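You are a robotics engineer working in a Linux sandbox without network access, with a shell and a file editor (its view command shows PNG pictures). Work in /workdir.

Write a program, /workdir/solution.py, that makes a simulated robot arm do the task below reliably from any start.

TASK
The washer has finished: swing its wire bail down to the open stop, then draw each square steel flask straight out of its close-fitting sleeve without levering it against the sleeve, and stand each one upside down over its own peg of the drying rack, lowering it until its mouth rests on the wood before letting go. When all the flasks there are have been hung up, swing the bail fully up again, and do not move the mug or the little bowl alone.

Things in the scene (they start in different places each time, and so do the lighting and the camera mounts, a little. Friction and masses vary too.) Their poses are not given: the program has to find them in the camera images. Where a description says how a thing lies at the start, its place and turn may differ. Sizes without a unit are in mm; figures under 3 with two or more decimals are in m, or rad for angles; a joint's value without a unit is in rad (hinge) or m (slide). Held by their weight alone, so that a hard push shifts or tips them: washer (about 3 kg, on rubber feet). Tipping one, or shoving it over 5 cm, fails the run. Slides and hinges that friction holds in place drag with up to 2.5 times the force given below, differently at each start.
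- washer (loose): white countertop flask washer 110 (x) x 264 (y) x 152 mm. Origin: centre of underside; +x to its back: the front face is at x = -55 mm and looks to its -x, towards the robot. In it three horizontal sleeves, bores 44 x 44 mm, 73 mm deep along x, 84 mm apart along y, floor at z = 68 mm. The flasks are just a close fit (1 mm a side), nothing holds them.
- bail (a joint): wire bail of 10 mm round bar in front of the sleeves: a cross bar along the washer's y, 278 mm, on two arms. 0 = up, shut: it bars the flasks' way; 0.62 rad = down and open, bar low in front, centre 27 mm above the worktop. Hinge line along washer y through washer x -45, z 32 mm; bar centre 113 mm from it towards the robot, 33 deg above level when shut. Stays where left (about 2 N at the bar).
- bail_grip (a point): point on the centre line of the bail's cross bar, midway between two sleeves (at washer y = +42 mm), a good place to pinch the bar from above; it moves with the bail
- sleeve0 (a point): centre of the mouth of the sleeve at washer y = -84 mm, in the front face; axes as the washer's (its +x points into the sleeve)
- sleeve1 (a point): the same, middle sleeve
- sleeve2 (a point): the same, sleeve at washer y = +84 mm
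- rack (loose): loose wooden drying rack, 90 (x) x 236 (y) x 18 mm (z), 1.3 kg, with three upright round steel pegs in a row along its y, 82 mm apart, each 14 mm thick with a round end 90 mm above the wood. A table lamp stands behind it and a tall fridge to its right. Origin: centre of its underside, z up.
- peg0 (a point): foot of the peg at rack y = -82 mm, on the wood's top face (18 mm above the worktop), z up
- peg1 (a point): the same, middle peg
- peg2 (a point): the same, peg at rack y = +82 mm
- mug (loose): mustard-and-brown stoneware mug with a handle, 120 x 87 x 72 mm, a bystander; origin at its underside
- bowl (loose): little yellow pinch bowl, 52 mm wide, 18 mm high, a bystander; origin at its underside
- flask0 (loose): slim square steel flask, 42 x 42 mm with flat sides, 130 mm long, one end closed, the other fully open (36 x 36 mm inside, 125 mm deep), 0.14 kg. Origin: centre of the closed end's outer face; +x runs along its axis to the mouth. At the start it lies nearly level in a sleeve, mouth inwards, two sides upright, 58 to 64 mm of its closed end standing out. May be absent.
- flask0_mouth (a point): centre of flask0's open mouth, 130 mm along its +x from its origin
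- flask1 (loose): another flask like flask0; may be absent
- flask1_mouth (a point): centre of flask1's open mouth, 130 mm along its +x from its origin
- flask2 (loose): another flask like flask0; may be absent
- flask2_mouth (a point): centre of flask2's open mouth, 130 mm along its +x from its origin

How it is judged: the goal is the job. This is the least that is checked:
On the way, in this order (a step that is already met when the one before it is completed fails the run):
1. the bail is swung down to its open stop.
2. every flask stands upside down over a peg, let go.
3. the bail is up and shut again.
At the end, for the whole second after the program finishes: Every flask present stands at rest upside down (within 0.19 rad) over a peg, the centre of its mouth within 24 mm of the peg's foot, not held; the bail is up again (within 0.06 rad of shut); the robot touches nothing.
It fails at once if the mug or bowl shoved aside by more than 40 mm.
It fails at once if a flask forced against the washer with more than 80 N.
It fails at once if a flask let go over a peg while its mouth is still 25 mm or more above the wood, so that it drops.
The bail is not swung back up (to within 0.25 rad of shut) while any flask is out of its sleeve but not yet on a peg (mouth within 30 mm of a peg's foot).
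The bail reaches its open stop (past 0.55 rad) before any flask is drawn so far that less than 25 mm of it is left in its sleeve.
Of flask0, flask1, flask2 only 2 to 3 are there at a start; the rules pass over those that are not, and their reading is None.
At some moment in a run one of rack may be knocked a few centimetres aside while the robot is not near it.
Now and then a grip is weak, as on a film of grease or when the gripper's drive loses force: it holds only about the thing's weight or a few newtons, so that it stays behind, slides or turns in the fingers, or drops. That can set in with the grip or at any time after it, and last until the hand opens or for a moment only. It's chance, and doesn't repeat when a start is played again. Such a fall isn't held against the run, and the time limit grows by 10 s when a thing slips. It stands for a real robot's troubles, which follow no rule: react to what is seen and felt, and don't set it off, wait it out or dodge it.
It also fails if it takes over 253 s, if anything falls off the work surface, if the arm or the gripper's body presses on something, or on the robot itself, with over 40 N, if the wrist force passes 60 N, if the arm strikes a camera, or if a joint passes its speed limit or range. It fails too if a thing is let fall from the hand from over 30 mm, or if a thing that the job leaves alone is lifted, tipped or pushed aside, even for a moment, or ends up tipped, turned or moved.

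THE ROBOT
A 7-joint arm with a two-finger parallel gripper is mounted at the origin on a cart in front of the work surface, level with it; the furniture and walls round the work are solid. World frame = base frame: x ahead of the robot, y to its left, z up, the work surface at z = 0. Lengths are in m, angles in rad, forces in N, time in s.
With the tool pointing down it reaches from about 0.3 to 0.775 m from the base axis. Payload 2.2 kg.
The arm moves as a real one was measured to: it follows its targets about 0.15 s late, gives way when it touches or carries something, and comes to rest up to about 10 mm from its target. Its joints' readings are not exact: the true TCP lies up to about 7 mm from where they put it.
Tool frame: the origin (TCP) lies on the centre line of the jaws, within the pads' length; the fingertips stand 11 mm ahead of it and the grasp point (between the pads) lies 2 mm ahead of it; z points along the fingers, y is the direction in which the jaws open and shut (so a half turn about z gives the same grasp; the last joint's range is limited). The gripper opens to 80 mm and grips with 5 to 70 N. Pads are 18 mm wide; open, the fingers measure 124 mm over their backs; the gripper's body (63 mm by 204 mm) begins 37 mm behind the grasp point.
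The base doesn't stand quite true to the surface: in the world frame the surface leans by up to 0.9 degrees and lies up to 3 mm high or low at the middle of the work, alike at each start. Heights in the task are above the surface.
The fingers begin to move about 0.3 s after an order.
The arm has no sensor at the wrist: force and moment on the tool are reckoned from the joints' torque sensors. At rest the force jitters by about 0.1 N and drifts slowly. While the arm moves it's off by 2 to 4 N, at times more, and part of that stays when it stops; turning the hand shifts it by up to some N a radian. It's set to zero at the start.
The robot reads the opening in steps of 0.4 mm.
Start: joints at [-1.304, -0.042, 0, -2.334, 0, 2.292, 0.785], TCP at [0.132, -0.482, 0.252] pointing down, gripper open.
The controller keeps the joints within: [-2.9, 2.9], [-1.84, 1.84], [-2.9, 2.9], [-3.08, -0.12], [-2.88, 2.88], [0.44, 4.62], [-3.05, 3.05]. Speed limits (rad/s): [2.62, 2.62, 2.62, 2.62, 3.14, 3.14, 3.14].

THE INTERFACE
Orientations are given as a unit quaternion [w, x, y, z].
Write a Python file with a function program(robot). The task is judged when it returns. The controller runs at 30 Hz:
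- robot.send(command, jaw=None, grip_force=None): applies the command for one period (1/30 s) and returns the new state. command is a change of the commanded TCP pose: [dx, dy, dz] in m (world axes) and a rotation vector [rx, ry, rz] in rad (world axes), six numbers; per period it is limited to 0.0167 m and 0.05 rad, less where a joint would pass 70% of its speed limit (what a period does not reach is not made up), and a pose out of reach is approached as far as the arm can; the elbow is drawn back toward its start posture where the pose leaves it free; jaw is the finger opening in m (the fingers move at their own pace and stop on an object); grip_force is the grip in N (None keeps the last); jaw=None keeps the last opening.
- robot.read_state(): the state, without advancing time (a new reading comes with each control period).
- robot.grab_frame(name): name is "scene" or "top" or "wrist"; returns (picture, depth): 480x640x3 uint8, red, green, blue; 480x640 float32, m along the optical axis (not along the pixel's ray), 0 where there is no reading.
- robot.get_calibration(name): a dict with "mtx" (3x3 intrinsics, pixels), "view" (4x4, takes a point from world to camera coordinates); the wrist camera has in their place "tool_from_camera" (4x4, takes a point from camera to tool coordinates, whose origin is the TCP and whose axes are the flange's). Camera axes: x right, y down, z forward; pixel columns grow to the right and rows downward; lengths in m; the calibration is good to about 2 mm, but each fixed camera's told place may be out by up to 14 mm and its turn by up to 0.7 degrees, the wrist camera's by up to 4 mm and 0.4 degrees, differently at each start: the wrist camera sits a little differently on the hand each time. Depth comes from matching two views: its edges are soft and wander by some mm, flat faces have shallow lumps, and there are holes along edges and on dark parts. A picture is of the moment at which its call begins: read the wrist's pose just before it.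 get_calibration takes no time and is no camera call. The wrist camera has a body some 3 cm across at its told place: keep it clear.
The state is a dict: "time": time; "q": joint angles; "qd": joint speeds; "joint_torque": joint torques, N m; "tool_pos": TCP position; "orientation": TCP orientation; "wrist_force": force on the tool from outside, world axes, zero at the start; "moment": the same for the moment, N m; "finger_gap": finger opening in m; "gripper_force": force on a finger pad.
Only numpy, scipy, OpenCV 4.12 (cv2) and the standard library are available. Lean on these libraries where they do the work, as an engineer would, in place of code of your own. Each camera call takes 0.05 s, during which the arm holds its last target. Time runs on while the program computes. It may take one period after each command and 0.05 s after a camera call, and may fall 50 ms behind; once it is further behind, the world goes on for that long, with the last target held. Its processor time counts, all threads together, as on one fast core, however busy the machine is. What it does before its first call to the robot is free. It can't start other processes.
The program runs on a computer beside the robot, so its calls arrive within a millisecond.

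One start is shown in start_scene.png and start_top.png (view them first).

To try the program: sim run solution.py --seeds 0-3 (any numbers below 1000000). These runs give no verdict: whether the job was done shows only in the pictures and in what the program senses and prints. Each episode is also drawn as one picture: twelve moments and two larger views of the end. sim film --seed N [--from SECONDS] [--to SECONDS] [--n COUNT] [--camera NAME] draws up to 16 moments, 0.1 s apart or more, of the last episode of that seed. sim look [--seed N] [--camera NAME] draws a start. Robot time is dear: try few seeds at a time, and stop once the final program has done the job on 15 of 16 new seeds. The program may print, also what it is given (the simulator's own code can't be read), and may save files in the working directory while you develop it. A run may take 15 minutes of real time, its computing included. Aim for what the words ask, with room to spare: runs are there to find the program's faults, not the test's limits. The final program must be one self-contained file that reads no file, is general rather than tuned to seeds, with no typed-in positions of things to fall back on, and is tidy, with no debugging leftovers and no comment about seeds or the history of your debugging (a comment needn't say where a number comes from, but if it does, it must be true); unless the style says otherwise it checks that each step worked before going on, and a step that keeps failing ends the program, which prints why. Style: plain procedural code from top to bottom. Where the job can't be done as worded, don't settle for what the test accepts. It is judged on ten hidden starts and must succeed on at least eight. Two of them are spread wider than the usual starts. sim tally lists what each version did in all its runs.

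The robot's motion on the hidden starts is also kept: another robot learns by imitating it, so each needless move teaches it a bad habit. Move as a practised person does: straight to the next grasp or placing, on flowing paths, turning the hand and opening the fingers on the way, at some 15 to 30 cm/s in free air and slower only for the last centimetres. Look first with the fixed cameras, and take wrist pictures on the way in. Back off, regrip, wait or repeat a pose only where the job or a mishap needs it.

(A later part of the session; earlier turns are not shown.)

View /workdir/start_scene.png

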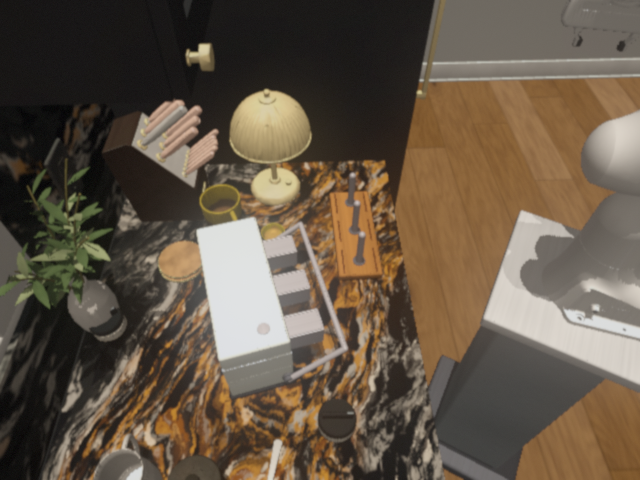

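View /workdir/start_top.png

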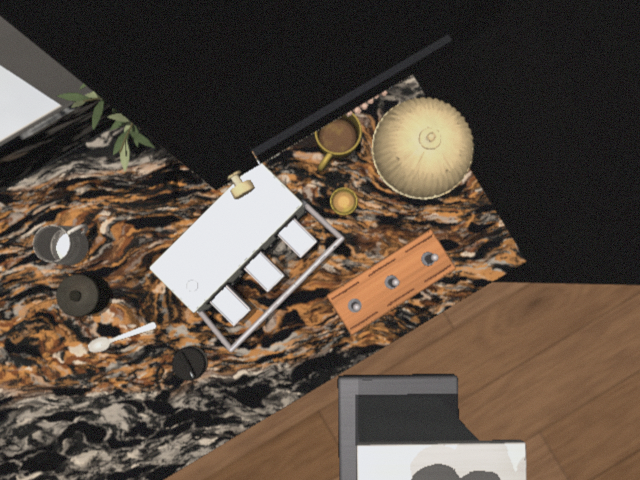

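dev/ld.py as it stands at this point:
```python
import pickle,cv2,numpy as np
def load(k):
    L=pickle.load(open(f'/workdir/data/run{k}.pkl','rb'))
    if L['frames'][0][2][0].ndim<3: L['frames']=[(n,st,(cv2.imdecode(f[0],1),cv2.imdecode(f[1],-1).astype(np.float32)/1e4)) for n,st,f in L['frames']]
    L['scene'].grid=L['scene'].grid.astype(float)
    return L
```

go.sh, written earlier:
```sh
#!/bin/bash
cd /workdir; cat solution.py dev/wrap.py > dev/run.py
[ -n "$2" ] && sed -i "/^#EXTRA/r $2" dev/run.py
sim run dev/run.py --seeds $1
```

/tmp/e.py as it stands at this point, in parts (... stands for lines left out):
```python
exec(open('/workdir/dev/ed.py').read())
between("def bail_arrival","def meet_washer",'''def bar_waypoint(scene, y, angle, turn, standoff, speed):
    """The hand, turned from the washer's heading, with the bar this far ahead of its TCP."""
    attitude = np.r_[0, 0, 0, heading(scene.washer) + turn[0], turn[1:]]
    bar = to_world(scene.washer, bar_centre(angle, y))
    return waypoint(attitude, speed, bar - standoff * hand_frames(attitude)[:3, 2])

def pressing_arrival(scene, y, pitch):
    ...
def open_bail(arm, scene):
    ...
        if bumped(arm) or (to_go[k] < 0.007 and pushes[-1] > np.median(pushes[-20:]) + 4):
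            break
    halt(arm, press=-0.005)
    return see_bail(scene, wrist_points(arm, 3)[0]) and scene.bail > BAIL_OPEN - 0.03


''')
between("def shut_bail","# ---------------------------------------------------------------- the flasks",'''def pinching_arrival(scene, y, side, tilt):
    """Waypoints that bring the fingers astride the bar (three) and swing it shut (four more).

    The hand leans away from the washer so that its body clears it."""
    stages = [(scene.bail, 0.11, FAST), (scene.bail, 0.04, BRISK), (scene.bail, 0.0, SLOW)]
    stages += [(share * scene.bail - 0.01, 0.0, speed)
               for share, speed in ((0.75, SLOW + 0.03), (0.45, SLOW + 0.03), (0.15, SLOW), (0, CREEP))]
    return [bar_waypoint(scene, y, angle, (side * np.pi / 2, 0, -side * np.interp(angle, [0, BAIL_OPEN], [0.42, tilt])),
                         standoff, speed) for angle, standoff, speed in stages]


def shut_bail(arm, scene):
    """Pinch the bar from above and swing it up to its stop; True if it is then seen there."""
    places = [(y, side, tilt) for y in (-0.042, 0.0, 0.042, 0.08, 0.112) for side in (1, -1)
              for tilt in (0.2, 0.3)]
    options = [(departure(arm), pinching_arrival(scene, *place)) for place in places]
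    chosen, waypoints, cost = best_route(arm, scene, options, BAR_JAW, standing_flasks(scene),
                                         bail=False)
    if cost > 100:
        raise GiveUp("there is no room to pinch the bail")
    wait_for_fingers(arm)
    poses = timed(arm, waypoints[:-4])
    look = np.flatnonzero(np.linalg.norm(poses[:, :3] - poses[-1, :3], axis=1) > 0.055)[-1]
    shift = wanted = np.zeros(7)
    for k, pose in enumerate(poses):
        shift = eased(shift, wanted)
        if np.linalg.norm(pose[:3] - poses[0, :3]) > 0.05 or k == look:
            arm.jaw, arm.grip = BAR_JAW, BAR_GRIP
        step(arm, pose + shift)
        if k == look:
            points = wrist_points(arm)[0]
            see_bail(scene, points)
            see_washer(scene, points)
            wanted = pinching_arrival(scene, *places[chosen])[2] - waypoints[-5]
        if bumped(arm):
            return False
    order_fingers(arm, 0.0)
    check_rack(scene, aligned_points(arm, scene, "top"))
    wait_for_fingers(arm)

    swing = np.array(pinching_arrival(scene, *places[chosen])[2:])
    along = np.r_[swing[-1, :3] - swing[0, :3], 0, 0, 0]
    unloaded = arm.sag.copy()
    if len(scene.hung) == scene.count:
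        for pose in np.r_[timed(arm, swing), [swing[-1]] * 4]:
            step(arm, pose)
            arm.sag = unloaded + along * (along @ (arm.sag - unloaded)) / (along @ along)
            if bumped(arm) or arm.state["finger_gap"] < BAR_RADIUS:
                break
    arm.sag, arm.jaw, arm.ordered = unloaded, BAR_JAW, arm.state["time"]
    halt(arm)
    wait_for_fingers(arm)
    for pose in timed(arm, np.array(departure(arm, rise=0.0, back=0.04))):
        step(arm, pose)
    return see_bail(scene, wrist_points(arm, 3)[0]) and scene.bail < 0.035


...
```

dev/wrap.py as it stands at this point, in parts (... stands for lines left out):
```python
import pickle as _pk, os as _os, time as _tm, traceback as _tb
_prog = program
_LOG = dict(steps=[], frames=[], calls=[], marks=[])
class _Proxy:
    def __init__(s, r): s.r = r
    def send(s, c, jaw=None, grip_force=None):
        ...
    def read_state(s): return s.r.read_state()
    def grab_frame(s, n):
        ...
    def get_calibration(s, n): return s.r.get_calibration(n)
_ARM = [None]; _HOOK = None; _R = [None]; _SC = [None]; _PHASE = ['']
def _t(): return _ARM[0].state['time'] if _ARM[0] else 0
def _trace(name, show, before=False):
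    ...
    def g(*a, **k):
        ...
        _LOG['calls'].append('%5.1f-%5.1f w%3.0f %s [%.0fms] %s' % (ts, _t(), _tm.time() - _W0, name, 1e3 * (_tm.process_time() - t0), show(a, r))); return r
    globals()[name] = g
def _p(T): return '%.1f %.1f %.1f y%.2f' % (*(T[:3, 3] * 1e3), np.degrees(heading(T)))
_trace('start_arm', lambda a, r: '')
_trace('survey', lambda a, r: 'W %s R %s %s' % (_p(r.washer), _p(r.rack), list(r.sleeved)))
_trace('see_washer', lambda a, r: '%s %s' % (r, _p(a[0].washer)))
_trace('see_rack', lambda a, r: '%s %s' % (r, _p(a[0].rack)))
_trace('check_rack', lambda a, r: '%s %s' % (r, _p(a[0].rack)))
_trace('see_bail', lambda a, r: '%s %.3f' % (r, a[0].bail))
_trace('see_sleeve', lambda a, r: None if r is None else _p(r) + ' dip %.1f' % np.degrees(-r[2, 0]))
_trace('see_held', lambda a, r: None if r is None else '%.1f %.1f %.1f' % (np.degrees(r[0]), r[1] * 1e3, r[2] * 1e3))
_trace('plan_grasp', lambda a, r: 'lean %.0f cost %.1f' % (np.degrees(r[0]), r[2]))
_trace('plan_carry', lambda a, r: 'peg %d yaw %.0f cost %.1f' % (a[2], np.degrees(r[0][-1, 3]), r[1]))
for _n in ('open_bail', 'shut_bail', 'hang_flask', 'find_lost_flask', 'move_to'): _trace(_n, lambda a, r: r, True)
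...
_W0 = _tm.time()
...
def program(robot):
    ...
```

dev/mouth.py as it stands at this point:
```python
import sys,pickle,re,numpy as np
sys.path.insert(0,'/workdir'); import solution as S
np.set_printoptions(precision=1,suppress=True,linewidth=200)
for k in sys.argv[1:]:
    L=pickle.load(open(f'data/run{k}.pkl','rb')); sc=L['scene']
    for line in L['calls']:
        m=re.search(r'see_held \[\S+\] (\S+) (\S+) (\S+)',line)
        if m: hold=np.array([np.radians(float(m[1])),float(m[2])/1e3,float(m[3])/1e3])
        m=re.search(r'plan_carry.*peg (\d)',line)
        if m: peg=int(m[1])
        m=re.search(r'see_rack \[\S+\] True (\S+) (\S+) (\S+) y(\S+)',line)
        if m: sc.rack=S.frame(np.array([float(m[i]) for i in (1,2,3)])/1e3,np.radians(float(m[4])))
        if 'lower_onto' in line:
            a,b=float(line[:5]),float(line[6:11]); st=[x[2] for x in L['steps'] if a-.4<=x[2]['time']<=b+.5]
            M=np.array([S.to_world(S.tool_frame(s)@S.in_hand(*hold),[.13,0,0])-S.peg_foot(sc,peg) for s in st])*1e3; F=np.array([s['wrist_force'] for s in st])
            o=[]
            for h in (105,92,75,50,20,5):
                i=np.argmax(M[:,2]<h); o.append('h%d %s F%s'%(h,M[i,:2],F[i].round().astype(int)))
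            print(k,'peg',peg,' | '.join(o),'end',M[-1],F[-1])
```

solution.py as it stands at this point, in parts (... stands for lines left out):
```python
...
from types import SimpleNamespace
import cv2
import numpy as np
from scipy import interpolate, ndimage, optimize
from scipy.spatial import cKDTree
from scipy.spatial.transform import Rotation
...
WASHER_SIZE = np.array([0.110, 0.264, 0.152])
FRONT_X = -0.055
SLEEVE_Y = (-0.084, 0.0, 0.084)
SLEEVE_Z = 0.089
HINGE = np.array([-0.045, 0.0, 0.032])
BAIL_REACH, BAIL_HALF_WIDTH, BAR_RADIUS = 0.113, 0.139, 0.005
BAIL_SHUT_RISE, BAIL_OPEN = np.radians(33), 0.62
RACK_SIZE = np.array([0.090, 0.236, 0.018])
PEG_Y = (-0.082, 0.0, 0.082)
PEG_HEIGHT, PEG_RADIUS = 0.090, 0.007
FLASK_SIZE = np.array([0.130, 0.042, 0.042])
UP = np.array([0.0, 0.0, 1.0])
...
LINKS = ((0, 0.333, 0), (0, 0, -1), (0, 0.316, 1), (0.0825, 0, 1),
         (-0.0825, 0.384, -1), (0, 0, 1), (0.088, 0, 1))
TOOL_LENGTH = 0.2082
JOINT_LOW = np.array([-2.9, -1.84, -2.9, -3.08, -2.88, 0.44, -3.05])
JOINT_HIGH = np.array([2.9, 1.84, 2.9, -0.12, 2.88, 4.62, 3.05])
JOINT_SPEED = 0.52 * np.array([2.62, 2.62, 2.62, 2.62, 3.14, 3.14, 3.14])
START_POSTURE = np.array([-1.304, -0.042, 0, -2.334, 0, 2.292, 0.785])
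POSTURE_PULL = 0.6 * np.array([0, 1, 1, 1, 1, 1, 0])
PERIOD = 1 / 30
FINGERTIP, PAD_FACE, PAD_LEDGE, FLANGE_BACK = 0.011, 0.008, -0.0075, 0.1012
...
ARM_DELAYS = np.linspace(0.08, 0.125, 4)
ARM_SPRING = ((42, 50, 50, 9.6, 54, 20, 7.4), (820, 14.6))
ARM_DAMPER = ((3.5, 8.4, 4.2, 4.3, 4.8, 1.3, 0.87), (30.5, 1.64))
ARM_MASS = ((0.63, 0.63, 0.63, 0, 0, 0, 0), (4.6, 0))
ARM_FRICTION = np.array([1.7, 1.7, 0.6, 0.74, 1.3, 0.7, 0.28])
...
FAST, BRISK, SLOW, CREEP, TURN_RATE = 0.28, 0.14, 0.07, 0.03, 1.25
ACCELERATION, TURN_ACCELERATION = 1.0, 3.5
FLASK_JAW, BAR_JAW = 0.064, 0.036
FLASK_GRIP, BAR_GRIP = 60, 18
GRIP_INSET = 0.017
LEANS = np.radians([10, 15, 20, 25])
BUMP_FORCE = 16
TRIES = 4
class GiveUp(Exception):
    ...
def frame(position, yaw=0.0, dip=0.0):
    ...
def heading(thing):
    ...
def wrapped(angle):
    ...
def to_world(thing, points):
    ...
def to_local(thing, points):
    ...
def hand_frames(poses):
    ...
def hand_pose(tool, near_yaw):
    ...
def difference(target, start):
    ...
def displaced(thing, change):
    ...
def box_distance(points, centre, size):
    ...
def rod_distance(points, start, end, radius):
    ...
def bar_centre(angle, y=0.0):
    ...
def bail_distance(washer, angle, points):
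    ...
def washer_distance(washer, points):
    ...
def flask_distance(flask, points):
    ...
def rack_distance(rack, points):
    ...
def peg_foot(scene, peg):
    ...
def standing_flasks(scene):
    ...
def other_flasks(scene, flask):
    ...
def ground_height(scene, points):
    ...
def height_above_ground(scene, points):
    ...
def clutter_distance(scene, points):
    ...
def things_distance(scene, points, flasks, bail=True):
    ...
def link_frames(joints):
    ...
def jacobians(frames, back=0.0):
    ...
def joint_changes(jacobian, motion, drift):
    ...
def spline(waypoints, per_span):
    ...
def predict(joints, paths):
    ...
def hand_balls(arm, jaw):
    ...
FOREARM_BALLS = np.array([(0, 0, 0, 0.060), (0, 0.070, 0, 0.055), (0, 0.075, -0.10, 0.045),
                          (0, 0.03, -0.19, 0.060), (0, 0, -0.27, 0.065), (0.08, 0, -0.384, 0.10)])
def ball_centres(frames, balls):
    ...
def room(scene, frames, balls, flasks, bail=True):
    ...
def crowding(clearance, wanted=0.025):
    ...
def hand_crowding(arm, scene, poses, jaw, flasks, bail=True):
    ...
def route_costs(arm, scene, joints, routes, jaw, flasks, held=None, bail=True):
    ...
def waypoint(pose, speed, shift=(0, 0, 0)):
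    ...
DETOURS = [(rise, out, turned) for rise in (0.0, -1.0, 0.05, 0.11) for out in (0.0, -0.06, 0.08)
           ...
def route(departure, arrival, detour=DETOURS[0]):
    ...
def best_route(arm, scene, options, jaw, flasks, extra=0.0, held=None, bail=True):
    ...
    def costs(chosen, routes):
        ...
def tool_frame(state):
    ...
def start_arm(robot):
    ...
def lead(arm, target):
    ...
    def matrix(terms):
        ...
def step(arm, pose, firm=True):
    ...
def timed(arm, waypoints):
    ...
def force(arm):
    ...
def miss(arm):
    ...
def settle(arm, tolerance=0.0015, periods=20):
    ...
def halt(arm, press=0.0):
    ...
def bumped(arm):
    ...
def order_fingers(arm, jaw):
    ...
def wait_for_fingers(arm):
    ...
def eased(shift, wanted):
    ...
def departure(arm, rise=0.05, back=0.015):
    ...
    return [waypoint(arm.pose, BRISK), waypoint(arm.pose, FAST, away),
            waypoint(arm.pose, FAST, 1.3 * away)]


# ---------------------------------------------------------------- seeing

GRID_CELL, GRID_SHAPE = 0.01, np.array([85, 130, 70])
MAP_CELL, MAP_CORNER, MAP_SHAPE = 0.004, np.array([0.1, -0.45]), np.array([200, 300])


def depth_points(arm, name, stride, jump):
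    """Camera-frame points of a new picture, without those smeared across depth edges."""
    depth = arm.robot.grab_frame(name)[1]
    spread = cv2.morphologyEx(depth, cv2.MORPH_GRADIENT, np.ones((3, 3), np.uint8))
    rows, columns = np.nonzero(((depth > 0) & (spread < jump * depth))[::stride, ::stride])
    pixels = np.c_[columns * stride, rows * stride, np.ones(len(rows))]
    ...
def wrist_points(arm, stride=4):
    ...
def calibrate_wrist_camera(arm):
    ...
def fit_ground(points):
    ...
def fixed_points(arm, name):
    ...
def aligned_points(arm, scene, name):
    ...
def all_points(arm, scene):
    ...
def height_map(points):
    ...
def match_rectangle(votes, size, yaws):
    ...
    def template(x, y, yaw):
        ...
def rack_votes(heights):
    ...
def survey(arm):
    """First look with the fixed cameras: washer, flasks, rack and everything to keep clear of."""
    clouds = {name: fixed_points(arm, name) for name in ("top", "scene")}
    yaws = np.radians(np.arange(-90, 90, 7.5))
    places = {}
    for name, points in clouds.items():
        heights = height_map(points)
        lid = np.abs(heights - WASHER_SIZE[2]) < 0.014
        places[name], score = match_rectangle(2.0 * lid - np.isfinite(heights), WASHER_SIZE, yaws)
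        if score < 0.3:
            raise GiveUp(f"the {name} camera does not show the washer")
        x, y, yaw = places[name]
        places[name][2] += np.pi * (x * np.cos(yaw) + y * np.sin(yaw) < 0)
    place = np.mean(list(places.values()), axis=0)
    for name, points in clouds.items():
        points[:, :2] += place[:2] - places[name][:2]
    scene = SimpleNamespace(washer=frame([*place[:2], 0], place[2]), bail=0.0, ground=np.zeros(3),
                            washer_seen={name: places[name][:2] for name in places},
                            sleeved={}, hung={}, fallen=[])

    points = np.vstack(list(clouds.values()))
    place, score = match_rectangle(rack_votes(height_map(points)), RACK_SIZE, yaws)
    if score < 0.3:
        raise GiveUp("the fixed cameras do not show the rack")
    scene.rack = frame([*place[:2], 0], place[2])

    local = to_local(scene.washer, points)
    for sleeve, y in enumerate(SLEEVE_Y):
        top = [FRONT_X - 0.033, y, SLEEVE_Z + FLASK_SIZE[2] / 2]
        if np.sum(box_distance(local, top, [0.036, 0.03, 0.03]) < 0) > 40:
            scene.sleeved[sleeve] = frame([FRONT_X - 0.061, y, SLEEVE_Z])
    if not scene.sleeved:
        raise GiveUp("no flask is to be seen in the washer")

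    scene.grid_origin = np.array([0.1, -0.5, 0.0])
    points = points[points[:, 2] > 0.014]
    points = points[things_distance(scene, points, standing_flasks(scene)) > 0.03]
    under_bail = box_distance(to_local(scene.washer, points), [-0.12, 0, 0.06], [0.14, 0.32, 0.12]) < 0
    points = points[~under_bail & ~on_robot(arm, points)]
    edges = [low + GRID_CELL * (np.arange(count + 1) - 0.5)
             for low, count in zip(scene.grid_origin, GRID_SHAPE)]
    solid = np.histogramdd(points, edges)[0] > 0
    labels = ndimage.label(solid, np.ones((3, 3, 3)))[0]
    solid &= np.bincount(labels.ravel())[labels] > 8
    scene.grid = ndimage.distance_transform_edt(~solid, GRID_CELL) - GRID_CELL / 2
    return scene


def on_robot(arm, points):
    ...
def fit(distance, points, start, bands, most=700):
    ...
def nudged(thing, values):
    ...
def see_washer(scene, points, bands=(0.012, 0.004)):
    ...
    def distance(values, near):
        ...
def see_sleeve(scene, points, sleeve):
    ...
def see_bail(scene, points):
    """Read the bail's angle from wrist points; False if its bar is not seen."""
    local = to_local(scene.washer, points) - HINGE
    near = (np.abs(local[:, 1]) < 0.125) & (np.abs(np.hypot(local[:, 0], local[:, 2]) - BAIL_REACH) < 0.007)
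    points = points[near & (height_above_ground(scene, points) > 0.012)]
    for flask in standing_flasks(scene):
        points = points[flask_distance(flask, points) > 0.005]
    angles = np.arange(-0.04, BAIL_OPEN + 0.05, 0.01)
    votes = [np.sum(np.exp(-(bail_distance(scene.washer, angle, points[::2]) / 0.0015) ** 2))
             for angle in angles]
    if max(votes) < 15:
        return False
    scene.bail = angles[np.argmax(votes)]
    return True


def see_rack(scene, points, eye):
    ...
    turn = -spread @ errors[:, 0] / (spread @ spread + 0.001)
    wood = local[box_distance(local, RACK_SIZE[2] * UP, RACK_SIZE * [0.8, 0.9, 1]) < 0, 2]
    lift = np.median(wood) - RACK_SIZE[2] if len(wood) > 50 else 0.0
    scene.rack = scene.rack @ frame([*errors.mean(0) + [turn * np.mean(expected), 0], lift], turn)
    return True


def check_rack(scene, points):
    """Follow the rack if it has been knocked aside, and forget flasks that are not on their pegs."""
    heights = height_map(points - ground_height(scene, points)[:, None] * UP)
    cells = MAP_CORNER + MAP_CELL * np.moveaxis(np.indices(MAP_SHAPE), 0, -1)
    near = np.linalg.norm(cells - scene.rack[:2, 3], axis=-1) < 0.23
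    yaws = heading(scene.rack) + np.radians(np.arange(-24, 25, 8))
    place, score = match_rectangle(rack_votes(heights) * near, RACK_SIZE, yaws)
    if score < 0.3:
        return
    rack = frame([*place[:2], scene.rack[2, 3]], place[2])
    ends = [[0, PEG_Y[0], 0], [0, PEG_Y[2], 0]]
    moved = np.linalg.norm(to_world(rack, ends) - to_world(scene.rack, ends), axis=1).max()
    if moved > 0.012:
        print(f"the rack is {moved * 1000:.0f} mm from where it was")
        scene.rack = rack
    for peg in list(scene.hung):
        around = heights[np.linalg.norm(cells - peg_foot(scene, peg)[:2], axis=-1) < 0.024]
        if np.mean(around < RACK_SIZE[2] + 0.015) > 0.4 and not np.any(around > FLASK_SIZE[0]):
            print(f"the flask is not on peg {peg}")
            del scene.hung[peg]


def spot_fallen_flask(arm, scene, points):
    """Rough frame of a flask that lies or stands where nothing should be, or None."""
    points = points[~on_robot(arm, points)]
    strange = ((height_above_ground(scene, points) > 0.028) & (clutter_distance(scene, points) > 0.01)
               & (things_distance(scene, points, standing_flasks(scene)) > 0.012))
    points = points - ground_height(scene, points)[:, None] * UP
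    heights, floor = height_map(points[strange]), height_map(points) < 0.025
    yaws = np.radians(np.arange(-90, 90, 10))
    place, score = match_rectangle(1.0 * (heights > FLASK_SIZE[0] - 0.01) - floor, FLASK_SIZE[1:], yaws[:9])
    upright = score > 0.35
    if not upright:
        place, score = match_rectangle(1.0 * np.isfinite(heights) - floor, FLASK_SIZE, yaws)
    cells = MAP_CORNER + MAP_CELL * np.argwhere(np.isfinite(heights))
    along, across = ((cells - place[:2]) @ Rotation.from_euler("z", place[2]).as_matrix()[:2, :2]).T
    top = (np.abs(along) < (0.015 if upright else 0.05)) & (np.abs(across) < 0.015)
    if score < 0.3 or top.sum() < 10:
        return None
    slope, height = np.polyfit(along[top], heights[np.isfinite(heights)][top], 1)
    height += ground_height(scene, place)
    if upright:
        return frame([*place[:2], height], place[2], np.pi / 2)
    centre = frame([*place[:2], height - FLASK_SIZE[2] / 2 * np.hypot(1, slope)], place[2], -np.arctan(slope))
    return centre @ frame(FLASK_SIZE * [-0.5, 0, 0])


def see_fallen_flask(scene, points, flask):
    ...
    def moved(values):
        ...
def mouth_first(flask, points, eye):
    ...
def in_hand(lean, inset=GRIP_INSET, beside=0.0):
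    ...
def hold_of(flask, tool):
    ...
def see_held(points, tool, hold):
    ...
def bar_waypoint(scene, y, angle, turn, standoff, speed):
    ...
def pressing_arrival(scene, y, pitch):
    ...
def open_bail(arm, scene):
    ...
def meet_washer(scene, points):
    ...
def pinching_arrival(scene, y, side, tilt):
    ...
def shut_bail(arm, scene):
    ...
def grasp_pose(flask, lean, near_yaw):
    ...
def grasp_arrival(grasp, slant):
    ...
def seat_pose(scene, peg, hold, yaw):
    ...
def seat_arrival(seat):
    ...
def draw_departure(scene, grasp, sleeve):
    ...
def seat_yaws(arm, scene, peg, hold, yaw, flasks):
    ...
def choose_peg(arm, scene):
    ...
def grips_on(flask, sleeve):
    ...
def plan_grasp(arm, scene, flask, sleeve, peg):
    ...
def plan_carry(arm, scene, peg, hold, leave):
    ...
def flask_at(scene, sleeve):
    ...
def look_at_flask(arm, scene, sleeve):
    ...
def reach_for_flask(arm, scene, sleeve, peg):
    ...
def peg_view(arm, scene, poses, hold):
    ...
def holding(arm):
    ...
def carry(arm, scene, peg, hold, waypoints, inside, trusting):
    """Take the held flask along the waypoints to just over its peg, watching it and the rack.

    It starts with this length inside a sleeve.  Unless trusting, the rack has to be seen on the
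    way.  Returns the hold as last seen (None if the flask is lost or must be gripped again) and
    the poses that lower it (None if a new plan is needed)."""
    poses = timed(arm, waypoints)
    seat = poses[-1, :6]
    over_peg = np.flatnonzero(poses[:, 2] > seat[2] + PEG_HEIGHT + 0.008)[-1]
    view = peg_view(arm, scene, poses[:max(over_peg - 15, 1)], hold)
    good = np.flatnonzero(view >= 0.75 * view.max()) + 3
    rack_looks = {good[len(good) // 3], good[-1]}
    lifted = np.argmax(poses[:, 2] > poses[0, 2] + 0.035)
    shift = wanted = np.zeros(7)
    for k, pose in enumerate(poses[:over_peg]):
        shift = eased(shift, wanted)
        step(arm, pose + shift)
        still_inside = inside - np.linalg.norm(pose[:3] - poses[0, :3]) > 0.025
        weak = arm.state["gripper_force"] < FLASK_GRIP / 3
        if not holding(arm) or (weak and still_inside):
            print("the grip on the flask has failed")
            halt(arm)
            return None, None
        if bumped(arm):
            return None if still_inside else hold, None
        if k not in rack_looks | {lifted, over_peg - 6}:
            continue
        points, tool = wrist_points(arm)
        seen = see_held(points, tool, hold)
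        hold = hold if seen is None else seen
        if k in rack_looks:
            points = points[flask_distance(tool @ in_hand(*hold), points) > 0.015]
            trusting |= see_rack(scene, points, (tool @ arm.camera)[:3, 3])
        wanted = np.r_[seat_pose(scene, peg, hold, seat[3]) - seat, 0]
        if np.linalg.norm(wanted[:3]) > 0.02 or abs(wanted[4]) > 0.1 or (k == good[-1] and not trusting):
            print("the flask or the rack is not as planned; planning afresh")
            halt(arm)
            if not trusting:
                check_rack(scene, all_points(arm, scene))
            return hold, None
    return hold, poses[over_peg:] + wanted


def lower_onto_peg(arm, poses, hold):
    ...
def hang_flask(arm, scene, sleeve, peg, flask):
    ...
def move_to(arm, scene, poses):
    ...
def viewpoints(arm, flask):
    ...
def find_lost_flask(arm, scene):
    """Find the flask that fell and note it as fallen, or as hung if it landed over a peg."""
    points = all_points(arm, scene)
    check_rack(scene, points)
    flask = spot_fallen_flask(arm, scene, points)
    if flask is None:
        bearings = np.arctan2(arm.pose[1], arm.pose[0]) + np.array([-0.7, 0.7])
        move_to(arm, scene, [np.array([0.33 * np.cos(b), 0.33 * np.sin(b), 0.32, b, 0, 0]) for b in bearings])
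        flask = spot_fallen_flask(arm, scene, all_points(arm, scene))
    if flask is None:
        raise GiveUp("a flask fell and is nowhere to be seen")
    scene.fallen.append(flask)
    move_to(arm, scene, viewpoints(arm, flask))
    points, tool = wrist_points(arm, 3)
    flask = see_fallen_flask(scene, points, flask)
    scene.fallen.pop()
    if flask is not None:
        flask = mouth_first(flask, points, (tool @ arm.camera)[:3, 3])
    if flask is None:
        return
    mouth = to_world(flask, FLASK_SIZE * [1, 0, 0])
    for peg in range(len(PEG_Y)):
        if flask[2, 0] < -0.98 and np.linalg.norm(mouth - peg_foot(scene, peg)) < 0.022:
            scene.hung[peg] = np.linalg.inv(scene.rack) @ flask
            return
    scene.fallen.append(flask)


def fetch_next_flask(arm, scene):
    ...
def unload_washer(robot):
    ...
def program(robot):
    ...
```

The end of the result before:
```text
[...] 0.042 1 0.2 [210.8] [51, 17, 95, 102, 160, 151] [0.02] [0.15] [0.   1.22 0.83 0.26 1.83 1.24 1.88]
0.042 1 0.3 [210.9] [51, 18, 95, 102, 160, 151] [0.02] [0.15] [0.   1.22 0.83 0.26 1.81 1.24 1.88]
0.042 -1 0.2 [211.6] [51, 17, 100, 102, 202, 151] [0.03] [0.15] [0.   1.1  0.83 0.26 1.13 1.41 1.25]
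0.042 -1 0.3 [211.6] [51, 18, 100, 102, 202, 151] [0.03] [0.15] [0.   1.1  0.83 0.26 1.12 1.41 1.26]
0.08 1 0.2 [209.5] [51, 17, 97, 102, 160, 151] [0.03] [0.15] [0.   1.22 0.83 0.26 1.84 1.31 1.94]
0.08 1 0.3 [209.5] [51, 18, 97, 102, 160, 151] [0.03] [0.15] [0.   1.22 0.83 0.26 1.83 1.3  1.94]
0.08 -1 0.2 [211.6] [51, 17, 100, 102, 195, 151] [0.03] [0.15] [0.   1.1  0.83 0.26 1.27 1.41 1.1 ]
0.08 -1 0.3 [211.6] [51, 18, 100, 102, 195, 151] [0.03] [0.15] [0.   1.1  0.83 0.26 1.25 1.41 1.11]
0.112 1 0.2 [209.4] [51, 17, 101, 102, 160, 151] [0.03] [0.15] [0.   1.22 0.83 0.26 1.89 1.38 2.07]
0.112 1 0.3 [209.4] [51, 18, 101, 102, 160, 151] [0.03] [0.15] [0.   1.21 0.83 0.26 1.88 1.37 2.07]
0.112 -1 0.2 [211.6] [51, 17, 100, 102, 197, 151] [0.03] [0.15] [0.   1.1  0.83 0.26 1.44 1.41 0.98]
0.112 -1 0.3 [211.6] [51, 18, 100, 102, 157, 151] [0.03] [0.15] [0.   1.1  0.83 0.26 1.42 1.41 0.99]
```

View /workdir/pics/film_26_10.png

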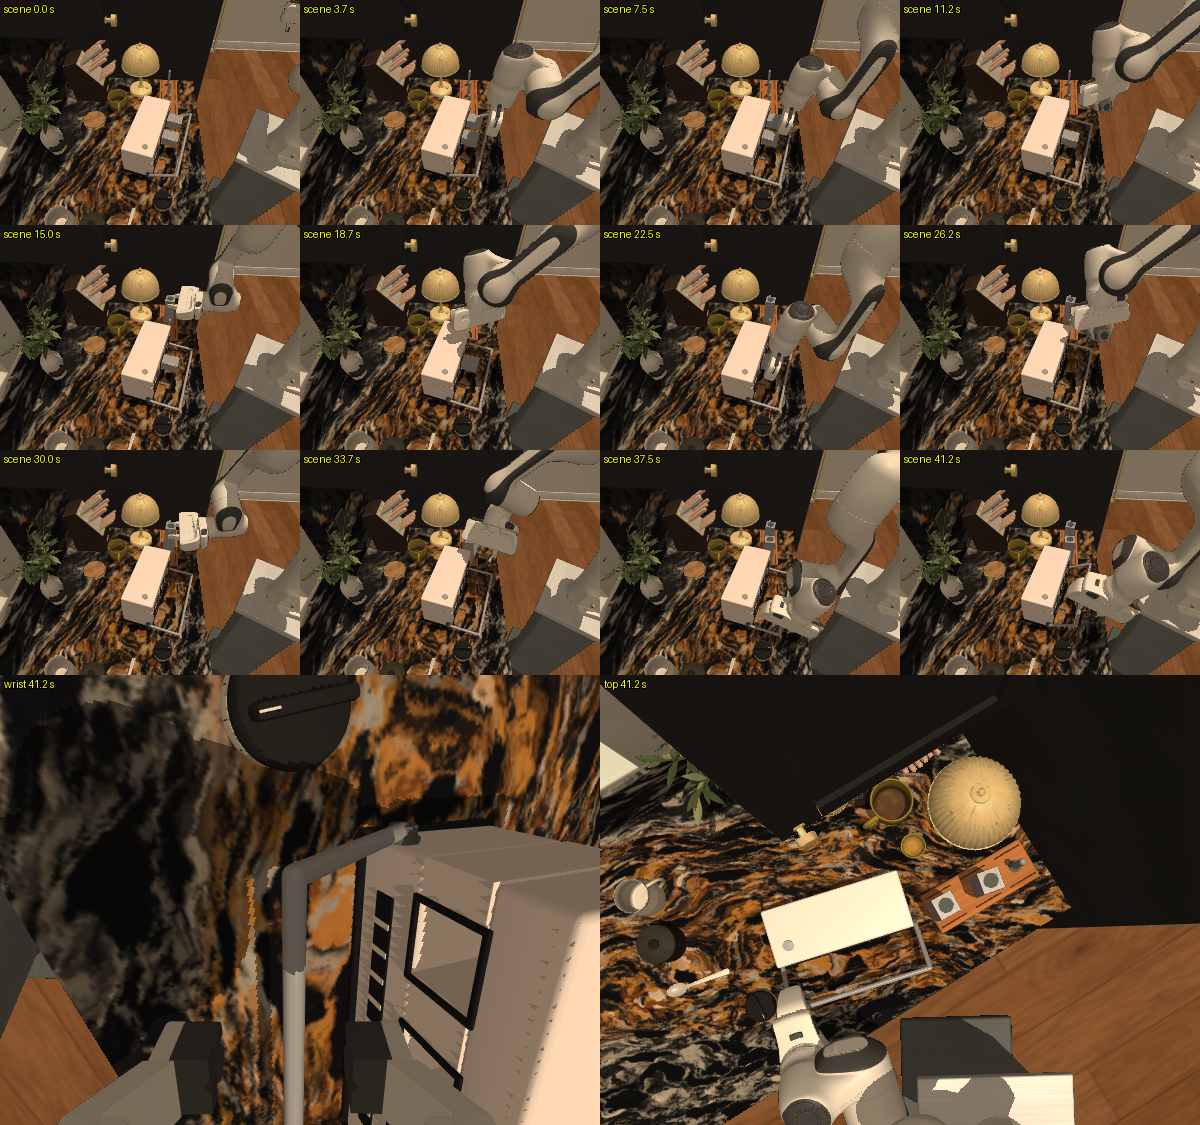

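```bash
cd /workdir; cat > dev/jq.py <<'E'
import sys; sys.path.insert(0,'/workdir'); import solution as S,numpy as np
from ld import load
np.set_printoptions(precision=2,suppress=True,linewidth=200)
L=load(sys.argv[1]); W=L['scene'].washer
for x in [x for x in L['steps'] if float(sys.argv[2])<=x[2]['time']<=float(sys.argv[3])][::int(sys.argv[4])]:
    s=x[2]; J=S.jacobians(S.link_frames(s['q'][None]))[0]; print('%.1f'%s['time'],s['q'],'%.3f'%np.linalg.svd(J)[1][-1],(S.to_local(W,s['tool_pos'])*1e3).round(),np.degrees(x[3][3:]).round(),(s['wrist_force']@W[:3,:3]).round())
E
python3 dev/jq.py 10 37 46 8; python3 dev/jq.py 10 0 37 24; grep -n "^def " solution.py | awk -F'[ (]' '{print $2}' | sort | uniq -d
```

```text
37.0 [ 0.6   0.26 -0.23 -2.61 -2.66  2.1   0.71] 0.209 [ -71. -200.  133.] [176. -75.   0.] [-3.  4.  7.]
37.4 [ 0.6   0.26 -0.23 -2.61 -2.66  2.1   0.71] 0.209 [ -71. -200.  133.] [176. -75.  -1.] [ 2.  4. -2.]
37.6 [ 0.6   0.26 -0.23 -2.61 -2.66  2.1   0.71] 0.209 [ -71. -200.  133.] [176. -75.  -1.] [ 3.  4. -3.]
37.9 [ 0.6   0.26 -0.23 -2.61 -2.66  2.1   0.71] 0.209 [ -71. -200.  133.] [176. -75.  -1.] [ 3.  4. -3.]
38.2 [ 0.6   0.24 -0.23 -2.62 -2.66  2.1   0.7 ] 0.207 [ -73. -199.  140.] [176. -75.  -1.] [ 5.  1. -5.]
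38.4 [ 0.59  0.03 -0.23 -2.69 -2.62  2.21  0.59] 0.192 [ -85. -192.  193.] [176. -75.  -1.] [6. 4. 1.]
38.7 [ 0.58 -0.03 -0.19 -2.71 -2.48  2.3   0.49] 0.181 [-100. -178.  196.] [170. -68.  -1.] [ 4.  4. -3.]
39.0 [ 0.59 -0.03 -0.12 -2.66 -2.05  2.43  0.27] 0.166 [-109. -139.  184.] [160. -56.  -3.] [ 4.  3. -1.]
39.2 [ 0.61 -0.03 -0.08 -2.64 -1.61  2.53  0.08] 0.151 [-122. -101.  172.] [150. -44.  -5.] [ 4.  5. -1.]
39.5 [ 0.64 -0.03 -0.04 -2.64 -1.19  2.6  -0.06] 0.145 [-138.  -57.  163.] [138. -30.  -7.] [ 7.  5. -2.]
39.8 [ 0.67 -0.03 -0.02 -2.68 -0.78  2.7  -0.13] 0.138 [-159.  -12.  150.] [126. -15.  -9.] [8. 4. 1.]
40.0 [ 0.7   0.    0.   -2.73 -0.48  2.88 -0.12] 0.112 [-174.   28.  134.] [116.  -3. -11.] [7. 2. 1.]
40.3 [ 0.75  0.14 -0.05 -2.72 -0.51  3.05  0.02] 0.075 [-172.   42.   98.] [114.   0. -11.] [7. 1. 2.]
40.6 [ 0.88  0.33 -0.2  -2.63 -0.59  3.15  0.09] 0.091 [-160.   43.   51.] [114.   0. -11.] [9. 3. 2.]
40.9 [ 0.91  0.39 -0.24 -2.62 -0.59  3.2   0.09] 0.098 [-161.   41.   33.] [114.   0. -11.] [7. 1. 0.]
41.2 [ 0.93  0.42 -0.25 -2.61 -0.55  3.22  0.06] 0.108 [-160.   41.   27.] [114.   0. -11.] [ 6.  2. -0.]
41.5 [ 0.94  0.42 -0.25 -2.62 -0.51  3.22  0.04] 0.114 [-159.   42.   27.] [114.   0. -11.] [ 7.  1. -1.]
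41.7 [ 0.95  0.42 -0.25 -2.62 -0.47  3.23  0.  ] 0.119 [-158.   41.   27.] [114.   0. -11.] [10. -0. -1.]
42.0 [ 0.96  0.42 -0.26 -2.62 -0.43  3.23 -0.03] 0.125 [-158.   41.   27.] [114.   0. -12.] [10.  3. -5.]
42.3 [ 1.11  0.4  -0.38 -2.66 -0.37  3.28 -0.05] 0.128 [-159.   42.   38.] [114.   0. -16.] [ 7.  3. -5.]
42.5 [ 1.32  0.34 -0.56 -2.71 -0.29  3.31 -0.1 ] 0.104 [-155.   42.   68.] [114.   0. -20.] [ 7.  5. -5.]
42.8 [ 1.46  0.31 -0.69 -2.73 -0.2   3.32 -0.17] 0.084 [-147.   42.   90.] [114.   0. -23.] [ 7.  4. -4.]
43.1 [ 1.52  0.31 -0.73 -2.74 -0.14  3.34 -0.21] 0.079 [-145.   42.   95.] [114.   0. -24.] [ 7.  3. -6.]
43.3 [ 1.52  0.31 -0.72 -2.74 -0.11  3.34 -0.23] 0.079 [-144.   42.   96.] [114.  -1. -23.] [ 5.  5. -5.]
43.6 [ 1.51  0.3  -0.71 -2.74 -0.08  3.34 -0.27] 0.078 [-145.   42.   96.] [114.  -1. -23.] [8. 3. 0.]
43.9 [ 1.51  0.3  -0.71 -2.74 -0.04  3.34 -0.3 ] 0.076 [-145.   39.   96.] [114.  -1. -23.] [ 8.  2. -1.]
44.1 [ 1.51  0.3  -0.7  -2.74 -0.01  3.34 -0.32] 0.075 [-145.   39.   96.] [114.  -1. -23.] [ 8.  2. -1.]
44.4 [ 1.72  0.26 -0.87 -2.76  0.08  3.3  -0.39] 0.055 [-146.   40.  115.] [114.  -1. -23.] [ 7.  2. -1.]
44.7 [ 2.04  0.2  -1.16 -2.8   0.15  3.24 -0.44] 0.035 [-161.   46.  132.] [114.  -1. -23.] [8. 2. 1.]
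44.9 [ 2.25  0.18 -1.36 -2.82  0.19  3.21 -0.48] 0.030 [-167.   43.  140.] [114.  -1. -23.] [ 6.  4. -1.]
0.6 [-1.3  -0.04  0.   -2.34 -0.    2.29  0.79] 0.219 [-651. -601.  251.] [-75.  -0.   0.] [ 0. -0.  0.]
1.4 [-1.16 -0.39  0.11 -2.64  0.05  2.28  0.81] 0.216 [-535. -505.  272.] [-63.   1.   0.] [ 1. -0.  1.]
2.1 [-0.73 -0.71  0.29 -2.85  0.22  2.19  0.87] 0.175 [-370. -357.  277.] [-40.   3.   0.] [3. 0. 1.]
3.0 [-0.24 -0.63  0.5  -2.85  0.37  2.32  0.84] 0.163 [-240. -178.  249.] [-5.  5.  0.] [ 4. -4.  1.]
3.8 [-0.02 -0.11  0.63 -2.69  0.11  2.7   0.88] 0.108 [-155.  -35.  167.] [24.  6.  0.] [5. 0. 1.]
4.7 [ 0.13  0.16  0.38 -2.69 -0.33  2.93  1.18] 0.083 [-154.  -42.   93.] [24.  6.  0.] [ 6. -1.  5.]
5.5 [ 0.39  0.31  0.09 -2.66 -0.43  3.06  1.27] 0.101 [-160.  -43.   44.] [24.  6.  0.] [ 3. -1.  4.]
6.4 [ 0.44  0.32  0.04 -2.67 -0.4   3.08  1.24] 0.107 [-160.  -43.   41.] [24.  6. -0.] [ 4. -2. -1.]
7.2 [ 0.34 -0.05  0.14 -2.78 -0.01  2.9   0.85] 0.138 [-162.  -83.  141.] [24. 10. -0.] [ 5. -2.  1.]
8.1 [ 0.44  0.26 -0.   -2.59 -0.12  3.08  0.93] 0.122 [-97. -85.  89.] [24. 13.  0.] [ 7. -0. -1.]
9.1 [ 0.44  0.23  0.   -2.63 -0.12  3.08  0.93] 0.113 [-110.  -85.   91.] [24. 13. -0.] [ 7. -3. -3.]
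9.9 [ 0.53  0.13 -0.09 -2.81 -0.13  3.15  0.95] 0.068 [-170.  -85.   89.] [24. 12. -0.] [ 6. -2. -1.]
10.7 [ 0.51 -0.14 -0.07 -2.72 -0.03  2.51  0.7 ] 0.205 [-193. -100.  161.] [34. -7. -0.] [ 6. -0. -4.]
11.5 [ 0.47 -0.03 -0.08 -2.44 -0.58  1.9   0.18] 0.225 [-196. -210.  214.] [ 79. -42.  -0.] [ 8.  1. -2.]
12.4 [ 0.37  0.04 -0.11 -2.48 -1.61  1.96  0.15] 0.222 [-125. -340.  253.] [123. -76.  -0.] [ 9.  4. -6.]
13.3 [ 0.35  0.25 -0.13 -2.46 -1.88  1.94  0.38] 0.223 [-111. -358.  187.] [128. -80.   0.] [ 9.  4. -3.]
14.1 [ 0.4   0.42 -0.16 -2.4  -1.89  1.92  0.49] 0.225 [-111. -359.  133.] [128. -80.   0.] [ 8.  3. -2.]
14.9 [ 0.45  0.43 -0.22 -2.4  -1.88  1.94  0.5 ] 0.223 [-112. -359.  131.] [127. -80.  -0.] [ 9.  3. -2.]
15.7 [ 0.52  0.2  -0.25 -2.5  -1.77  1.95  0.34] 0.216 [-122. -336.  198.] [124. -77.  -0.] [ 8.  2. -2.]
16.5 [ 0.55  0.25 -0.12 -2.21 -0.67  1.92  0.13] 0.214 [-114. -207.  174.] [ 83. -42.  -0.] [11.  0. -2.]
17.3 [ 0.55  0.06 -0.03 -2.44 -0.04  2.39  0.59] 0.225 [-117.  -61.  169.] [40. -4. -0.] [ 9. -1. -1.]
18.2 [ 0.63  0.23 -0.02 -2.56 -0.22  2.99  1.18] 0.132 [-98.  -1. 105.] [24. 13. -0.] [ 4. -4.  1.]
19.1 [ 0.69  0.27 -0.08 -2.55 -0.24  3.05  1.2 ] 0.128 [-97.  -1.  90.] [24. 13.  0.] [ 5. -2.  1.]
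19.9 [ 0.77  0.2  -0.14 -2.68 -0.24  3.07  1.23] 0.104 [-141.   -1.   90.] [24. 12.  0.] [ 7.  2. -2.]
20.8 [ 0.84  0.02 -0.18 -2.79 -0.14  2.94  1.16] 0.128 [-184.   -3.  115.] [24.  6.  0.] [ 5. -3. -3.]
21.6 [ 0.77 -0.1  -0.19 -2.54 -0.18  2.14  0.47] 0.219 [-193.  -63.  189.] [ 61. -20.   0.] [10. -1. -3.]
22.4 [ 0.71 -0.11 -0.13 -2.55 -0.87  1.98  0.04] 0.221 [-175. -159.  225.] [111. -48.   0.] [ 7.  4. -4.]
23.3 [ 0.46 -0.16 -0.16 -2.69 -2.09  2.25  0.22] 0.180 [-114. -248.  254.] [155. -73.   0.] [ 3.  5. -3.]
24.1 [ 0.37  0.05 -0.19 -2.67 -2.69  2.15  0.61] 0.202 [ -91. -280.  206.] [168. -80.   0.] [ 4.  3. -2.]
24.9 [ 0.37  0.29 -0.15 -2.63 -2.68  1.97  0.72] 0.211 [ -90. -278.  135.] [168. -80.   0.] [ 4.  5. -4.]
25.8 [ 0.41  0.31 -0.17 -2.62 -2.63  1.95  0.73] 0.211 [ -92. -277.  130.] [167. -80.  -1.] [ 7.  4. -1.]
26.6 [ 0.44  0.07 -0.22 -2.71 -2.63  2.08  0.63] 0.194 [-105. -270.  189.] [167. -80.  -1.] [ 6.  5. -2.]
27.4 [ 0.54  0.07 -0.06 -2.55 -1.59  2.2   0.18] 0.209 [-104. -196.  183.] [135. -59.  -0.] [ 7.  2. -1.]
28.2 [ 0.59  0.14  0.02 -2.3  -0.49  2.07  0.12] 0.218 [-115.  -80.  179.] [ 88. -28.  -0.] [ 9. -0. -0.]
29.0 [ 0.65  0.06  0.07 -2.47 -0.02  2.57  0.76] 0.225 [-115.   35.  169.] [41.  4. -0.] [ 8. -2.  0.]
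29.9 [ 0.84  0.26 -0.09 -2.49 -0.51  3.01  1.61] 0.112 [-99.  85. 109.] [24. 17.  0.] [ 5. -6.  1.]
30.9 [ 1.    0.33 -0.26 -2.49 -0.55  3.09  1.67] 0.106 [-99.  83.  89.] [24. 18. -0.] [ 7.  1. -2.]
31.7 [ 1.17  0.27 -0.39 -2.6  -0.54  3.11  1.7 ] 0.093 [-139.   83.   91.] [24. 17. -0.] [ 8. -1. -3.]
32.5 [ 1.28  0.13 -0.45 -2.72 -0.4   3.02  1.6 ] 0.089 [-186.   83.  106.] [24. 10. -0.] [ 5. -1. -3.]
33.3 [ 1.11 -0.05 -0.36 -2.49 -0.1   2.17  0.6 ] 0.203 [-189.   21.  189.] [ 60. -18.  -0.] [ 8. -1. -0.]
34.2 [ 1.01 -0.07 -0.27 -2.48 -0.73  1.95  0.06] 0.219 [-168.  -81.  223.] [111. -43.  -0.] [ 7.  2. -1.]
35.0 [ 0.74 -0.17 -0.25 -2.66 -1.85  2.27  0.07] 0.179 [-101. -164.  254.] [159. -66.  -0.] [ 7.  6. -3.]
35.9 [ 0.61  0.   -0.29 -2.64 -2.63  2.3   0.53] 0.189 [ -70. -199.  214.] [176. -75.   0.] [ 4.  5. -2.]
36.7 [ 0.6   0.24 -0.23 -2.61 -2.65  2.12  0.69] 0.208 [ -71. -201.  140.] [176. -75.   0.] [ 3.  5. -1.]
```

```bash
cd /workdir; rm data/run9.pkl data/run11.pkl data/run12.pkl; touch data/run9.pkl data/run11.pkl data/run12.pkl; cat > /tmp/e.py <<'E'
exec(open('/workdir/dev/ed.py').read())
between("def pinching_arrival","def shut_bail",'''def pinching_route(scene, y, side, tilt):
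    """Waypoints that bring the fingers astride the bar, that swing it shut, and that leave it.

    The hand leans away from the washer so that its body clears it, the more the nearer it is."""
    def waypoints(*stages):
        return [bar_waypoint(scene, y, angle, (side * np.pi / 2, 0, -side * lean(angle, standoff)), standoff, speed)
                for angle, standoff, speed in stages]

    def lean(angle, standoff):
        return np.interp(angle, [0, BAIL_OPEN], [0.38, tilt]) - 2.5 * standoff

    bail = scene.bail
    return (waypoints((bail, 0.10, FAST), (bail, 0.04, BRISK), (bail, 0, SLOW)),
            waypoints((bail, 0, SLOW), (0.75 * bail, 0, BRISK), (0.45 * bail, 0, BRISK),
                      (0.15 * bail, 0, SLOW), (-0.035, 0, CREEP / 2)),
            waypoints((0, 0, BRISK), (0, 0.025, BRISK), (0, 0.05, BRISK)))


''')
rep("options = [(departure(arm), pinching_arrival(scene, *place)) for place in places]","options = [(departure(arm), sum(pinching_route(scene, *place)[:2], [])) for place in places]")
rep("poses = timed(arm, waypoints[:-4])","waypoints = waypoints[:-5]\n    poses = timed(arm, waypoints)")
rep("wanted = pinching_arrival(scene, *places[chosen])[2] - waypoints[-5]","wanted = pinching_route(scene, *places[chosen])[0][-1] - waypoints[-1]")
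between("    swing = np.array(pinching_arrival","# ---------------------------------------------------------------- the flasks",'''    _, swing, leave = pinching_route(scene, *places[chosen])
    along = np.r_[swing[-1][:3] - swing[0][:3], 0, 0, 0]
    along /= np.linalg.norm(along)
    unloaded, pulls = arm.sag.copy(), []
    for pose in timed(arm, np.array(swing)) if len(scene.hung) == scene.count else []:
        step(arm, pose)
        arm.sag = unloaded + along * (along @ (arm.sag - unloaded))
        pulls.append(-force(arm) @ along[:3])
        at_stop = np.linalg.norm(pose[:3] - swing[-1][:3]) < 0.005 and pulls[-1] > np.median(pulls) + 3.5
        if at_stop or bumped(arm) or arm.state["finger_gap"] < BAR_RADIUS:
            break
    arm.sag, arm.jaw, arm.ordered = unloaded, BAR_JAW, arm.state["time"]
    halt(arm)
    wait_for_fingers(arm)
    for pose in timed(arm, np.array(leave) + np.r_[arm.pose - leave[0][:6], 0]):
        step(arm, pose)
    points = wrist_points(arm, 3)[0]
    see_bail(scene, points)
    see_washer(scene, points)
    return see_bail(scene, points) and scene.bail < 0.035


''')
rep("angles = np.arange(-0.04, BAIL_OPEN + 0.05, 0.01)","angles = np.arange(-0.05, BAIL_OPEN + 0.05, 0.01)")
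rep("scene.bail = angles[np.argmax(votes)]","scene.bail = np.clip(angles[np.argmax(votes)], 0, BAIL_OPEN)")
between("def check_rack","def spot_fallen",'''def check_rack(arm, scene):
    """See from the top camera if the rack has been knocked aside or a hung flask is missing."""
    heights = height_map(fixed_points(arm, "top"))
    near = np.linalg.norm(MAP_CELLS - scene.rack_seen[:2, 3], axis=-1) < 0.23
    yaws = heading(scene.rack_seen) + np.radians(np.arange(-24, 25, 8))
    place, score = match_rectangle(rack_votes(heights) * near, RACK_SIZE, yaws)
    if score < 0.3:
        return
    rack = frame([*place[:2], 0], place[2])
    feet = np.outer(PEG_Y, [0, 1, 0])
    moved = np.linalg.norm(to_world(rack, feet) - to_world(scene.rack_seen, feet), axis=1).max()
    if moved > 0.010:
        print(f"the rack has moved by {moved * 1000:.0f} mm")
        scene.rack = scene.rack @ np.linalg.inv(scene.rack_seen) @ rack
        scene.rack_seen = rack
    for peg in list(scene.hung):
        around = heights[np.linalg.norm(MAP_CELLS - to_world(rack, feet[peg])[:2], axis=-1) < 0.024]
        if np.mean(around < RACK_SIZE[2] + 0.015) > 0.4 and not np.any(around > FLASK_SIZE[0]):
            print(f"the flask is not on peg {peg}")
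            del scene.hung[peg]


''')
rep("np.array([200, 300])\n","np.array([200, 300])\nMAP_CELLS = MAP_CORNER + MAP_CELL * np.moveaxis(np.indices(MAP_SHAPE), 0, -1)\n")
rep("cells = MAP_CORNER + MAP_CELL * np.argwhere(np.isfinite(heights))","cells = MAP_CELLS[np.isfinite(heights)]")
rep('check_rack(scene, aligned_points(arm, scene, "top"))','check_rack(arm, scene)')
rep('check_rack(scene, all_points(arm, scene))','check_rack(arm, scene)')
rep('''    points = all_points(arm, scene)
    check_rack(scene, points)
    flask = spot_fallen_flask(arm, scene, points)
''','''    check_rack(arm, scene)
    flask = spot_fallen_flask(arm, scene, all_points(arm, scene))
''')
between("    place = np.mean(list(places.values()), axis=0)","    local = to_local(scene.washer, points)\n    for sleeve",'''    rack, score = match_rectangle(rack_votes(height_map(clouds["top"])), RACK_SIZE, yaws)
    if score < 0.3:
        raise GiveUp("the top camera does not show the rack")
    washer = np.mean(list(places.values()), axis=0)
    shifts = {name: np.r_[washer[:2] - place[:2], 0] for name, place in places.items()}
    scene = SimpleNamespace(
        washer=frame([*washer[:2], 0], washer[2]), rack=frame([*rack[:2], 0] + shifts["top"], rack[2]),
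        washer_seen={name: place[:2] for name, place in places.items()},
        rack_seen=frame([*rack[:2], 0], rack[2]),
        bail=0.0, ground=np.zeros(3), sleeved={}, hung={}, fallen=[])

    points = np.vstack([clouds[name] + shifts[name] for name in clouds])
''')
save()
w=open('/workdir/dev/wrap.py').read()
w=w.replace("_trace('check_rack', lambda a, r: '%s %s' % (r, _p(a[0].rack)))","_trace('check_rack', lambda a, r: _p(a[1].rack))")
open('/workdir/dev/wrap.py','w').write(w)
E
python3 /tmp/e.py; sed -i "s/L=pickle.load(open(f'data\/run{k}.pkl','rb'))/from ld import load; L=load(k)/" dev/mouth.py;  time dev/go.sh 0,4,7,10 2>&1 | grep -v drawn;  python3 dev/mouth.py 13 14 15 16
```

```text
seed 0: ran (19.75 s, 0.92 s of it while the program computed)
  peaks (forces smoothed over 0.04 s; joint_speed as a share of its limit): {'wrist_N': 10.04, 'joint_speed': 0.59}
  printed:
    the rack has moved by 24 mm
    the rack has moved by 19 mm
    Gave up: there is no room to hang a flask on peg 1.
    log 13
seed 4: ran (46.55 s, 1.27 s of it while the program computed)
  peaks (forces smoothed over 0.04 s; joint_speed as a share of its limit): {'wrist_N': 11.13, 'joint_speed': 0.61}
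  printed:
    3 flasks hung up and the bail shut
    log 16
seed 7: ran (31.89 s, 1.18 s of it while the program computed)
  peaks (forces smoothed over 0.04 s; joint_speed as a share of its limit): {'wrist_N': 10.98, 'joint_speed': 0.67}
  printed:
    the rack has moved by 40 mm
    the flask is not on peg 0
    the rack has moved by 15 mm
    Gave up: a flask fell and is nowhere to be seen.
    log 15
seed 10: ran (39.19 s, 1.18 s of it while the program computed)
  peaks (forces smoothed over 0.04 s; joint_speed as a share of its limit): {'wrist_N': 10.87, 'joint_speed': 0.56}
  printed:
    the flask or the rack is not as planned; planning afresh
    2 flasks hung up and the bail shut
    log 14
4 run
13 peg 0 h105 [-1.7  1.4] F[-3 -9  2] | h92 [0.5 2.5] F[-3 -9  3] | h75 [4.9 1.4] F[-3 -8  4] | h50 [1.2 0.7] F[ -2 -10   4] | h20 [-3.   0.7] F[ -3 -10   3] | h5 [-1.9  0.2] F[-6 -8  4] end [-1.2  0.4 -0.6] [-4.2 -7.7  5.3]
14 peg 1 h105 [ 0.5 -1.4] F[2 3 2] | h92 [ 0.3 -2.9] F[0 1 1] | h75 [-0.4  0.2] F[2 0 1] | h50 [-2.9  1.7] F[ 2  3 -1] | h20 [-1.   0.6] F[1 3 0] | h5 [0.5 0.4] F[2 2 0] end [1.4 0.6 0.4] [1.1 2.6 0.5]
14 peg 2 h105 [-1.1 -1.7] F[0 0 0] | h92 [1.4 0.9] F[1 1 0] | h75 [0.3 1.7] F[1 1 1] | h50 [-2.9  0.6] F[1 0 3] | h20 [-1.   0.6] F[1 3 1] | h5 [1.  0.2] F[0 2 1] end [2.8 0.9 4.5] [2.8 0.7 3.1]
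15 peg 0 h105 [-1.9 -0.8] F[-3 -5 -1] | h92 [-1.5 -1.3] F[-3 -4 -2] | h75 [-2.  -1.3] F[-3 -5 -1] | h50 [-1.5 -1.4] F[-2 -4 -1] | h20 [-1.3 -0.8] F[-5 -4 -2] | h5 [2. 1.] F[-3 -4 -1] end [ 3.5  1.7 -0.1] [-4.1 -2.3  0.3]
15 peg 1 h105 [-1.1  3.5] F[-4 -1 -2] | h92 [0.4 4.6] F[-6 -1 -1] | h75 [3.9 1.1] F[-6  1 -1] | h50 [ 2.6 -1.2] F[-4 -1  1] | h20 [-2.   0.7] F[-3 -3 -3] | h5 [-2.5  0.8] F[-5 -1 -1] end [-3.1  3.1 -3. ] [-3.  -3.6 -0.5]
16 peg 0 h105 [0.2 3. ] F[ 5  6 -3] | h92 [0.3 2.4] F[ 6  6 -3] | h75 [0.3 0.5] F[ 5  6 -4] | h50 [-1.4  1.4] F[ 5  6 -2] | h20 [-1.2  1.3] F[ 5  5 -5] | h5 [-0.6 -0.6] F[ 6  6 -4] end [-2.1 -0.3 -0.4] [ 6.4  6.8 -1.3]
16 peg 1 h105 [ 0.1 -0.7] F[ 2  4 -3] | h92 [-0.5  2.1] F[ 1  7 -3] | h75 [-0.2 -0. ] F[ 5  5 -3] | h50 [-1.7 -1.4] F[ 5  5 -3] | h20 [-0.1  0.7] F[ 4  6 -3] | h5 [0.5 3.1] F[ 4  7 -4] end [-0.5  2.3 -1.2] [ 4.4  6.3 -2.1]
16 peg 2 h105 [-1.5 -0.6] F[ 1  5 -4] | h92 [-1.  -0.8] F[ 1  6 -3] | h75 [ 0.  -0.8] F[ 2  6 -2] | h50 [-0.7 -1.1] F[ 2  8 -2] | h20 [-1.9 -1.7] F[ 3  5 -3] | h5 [0.2 0.7] F[ 3  6 -3] end [ 0.7  0.3 -2.6] [ 2.6  5.  -3.2]

real	1m48.201s
user	0m0.074s
sys	0m0.034s
```

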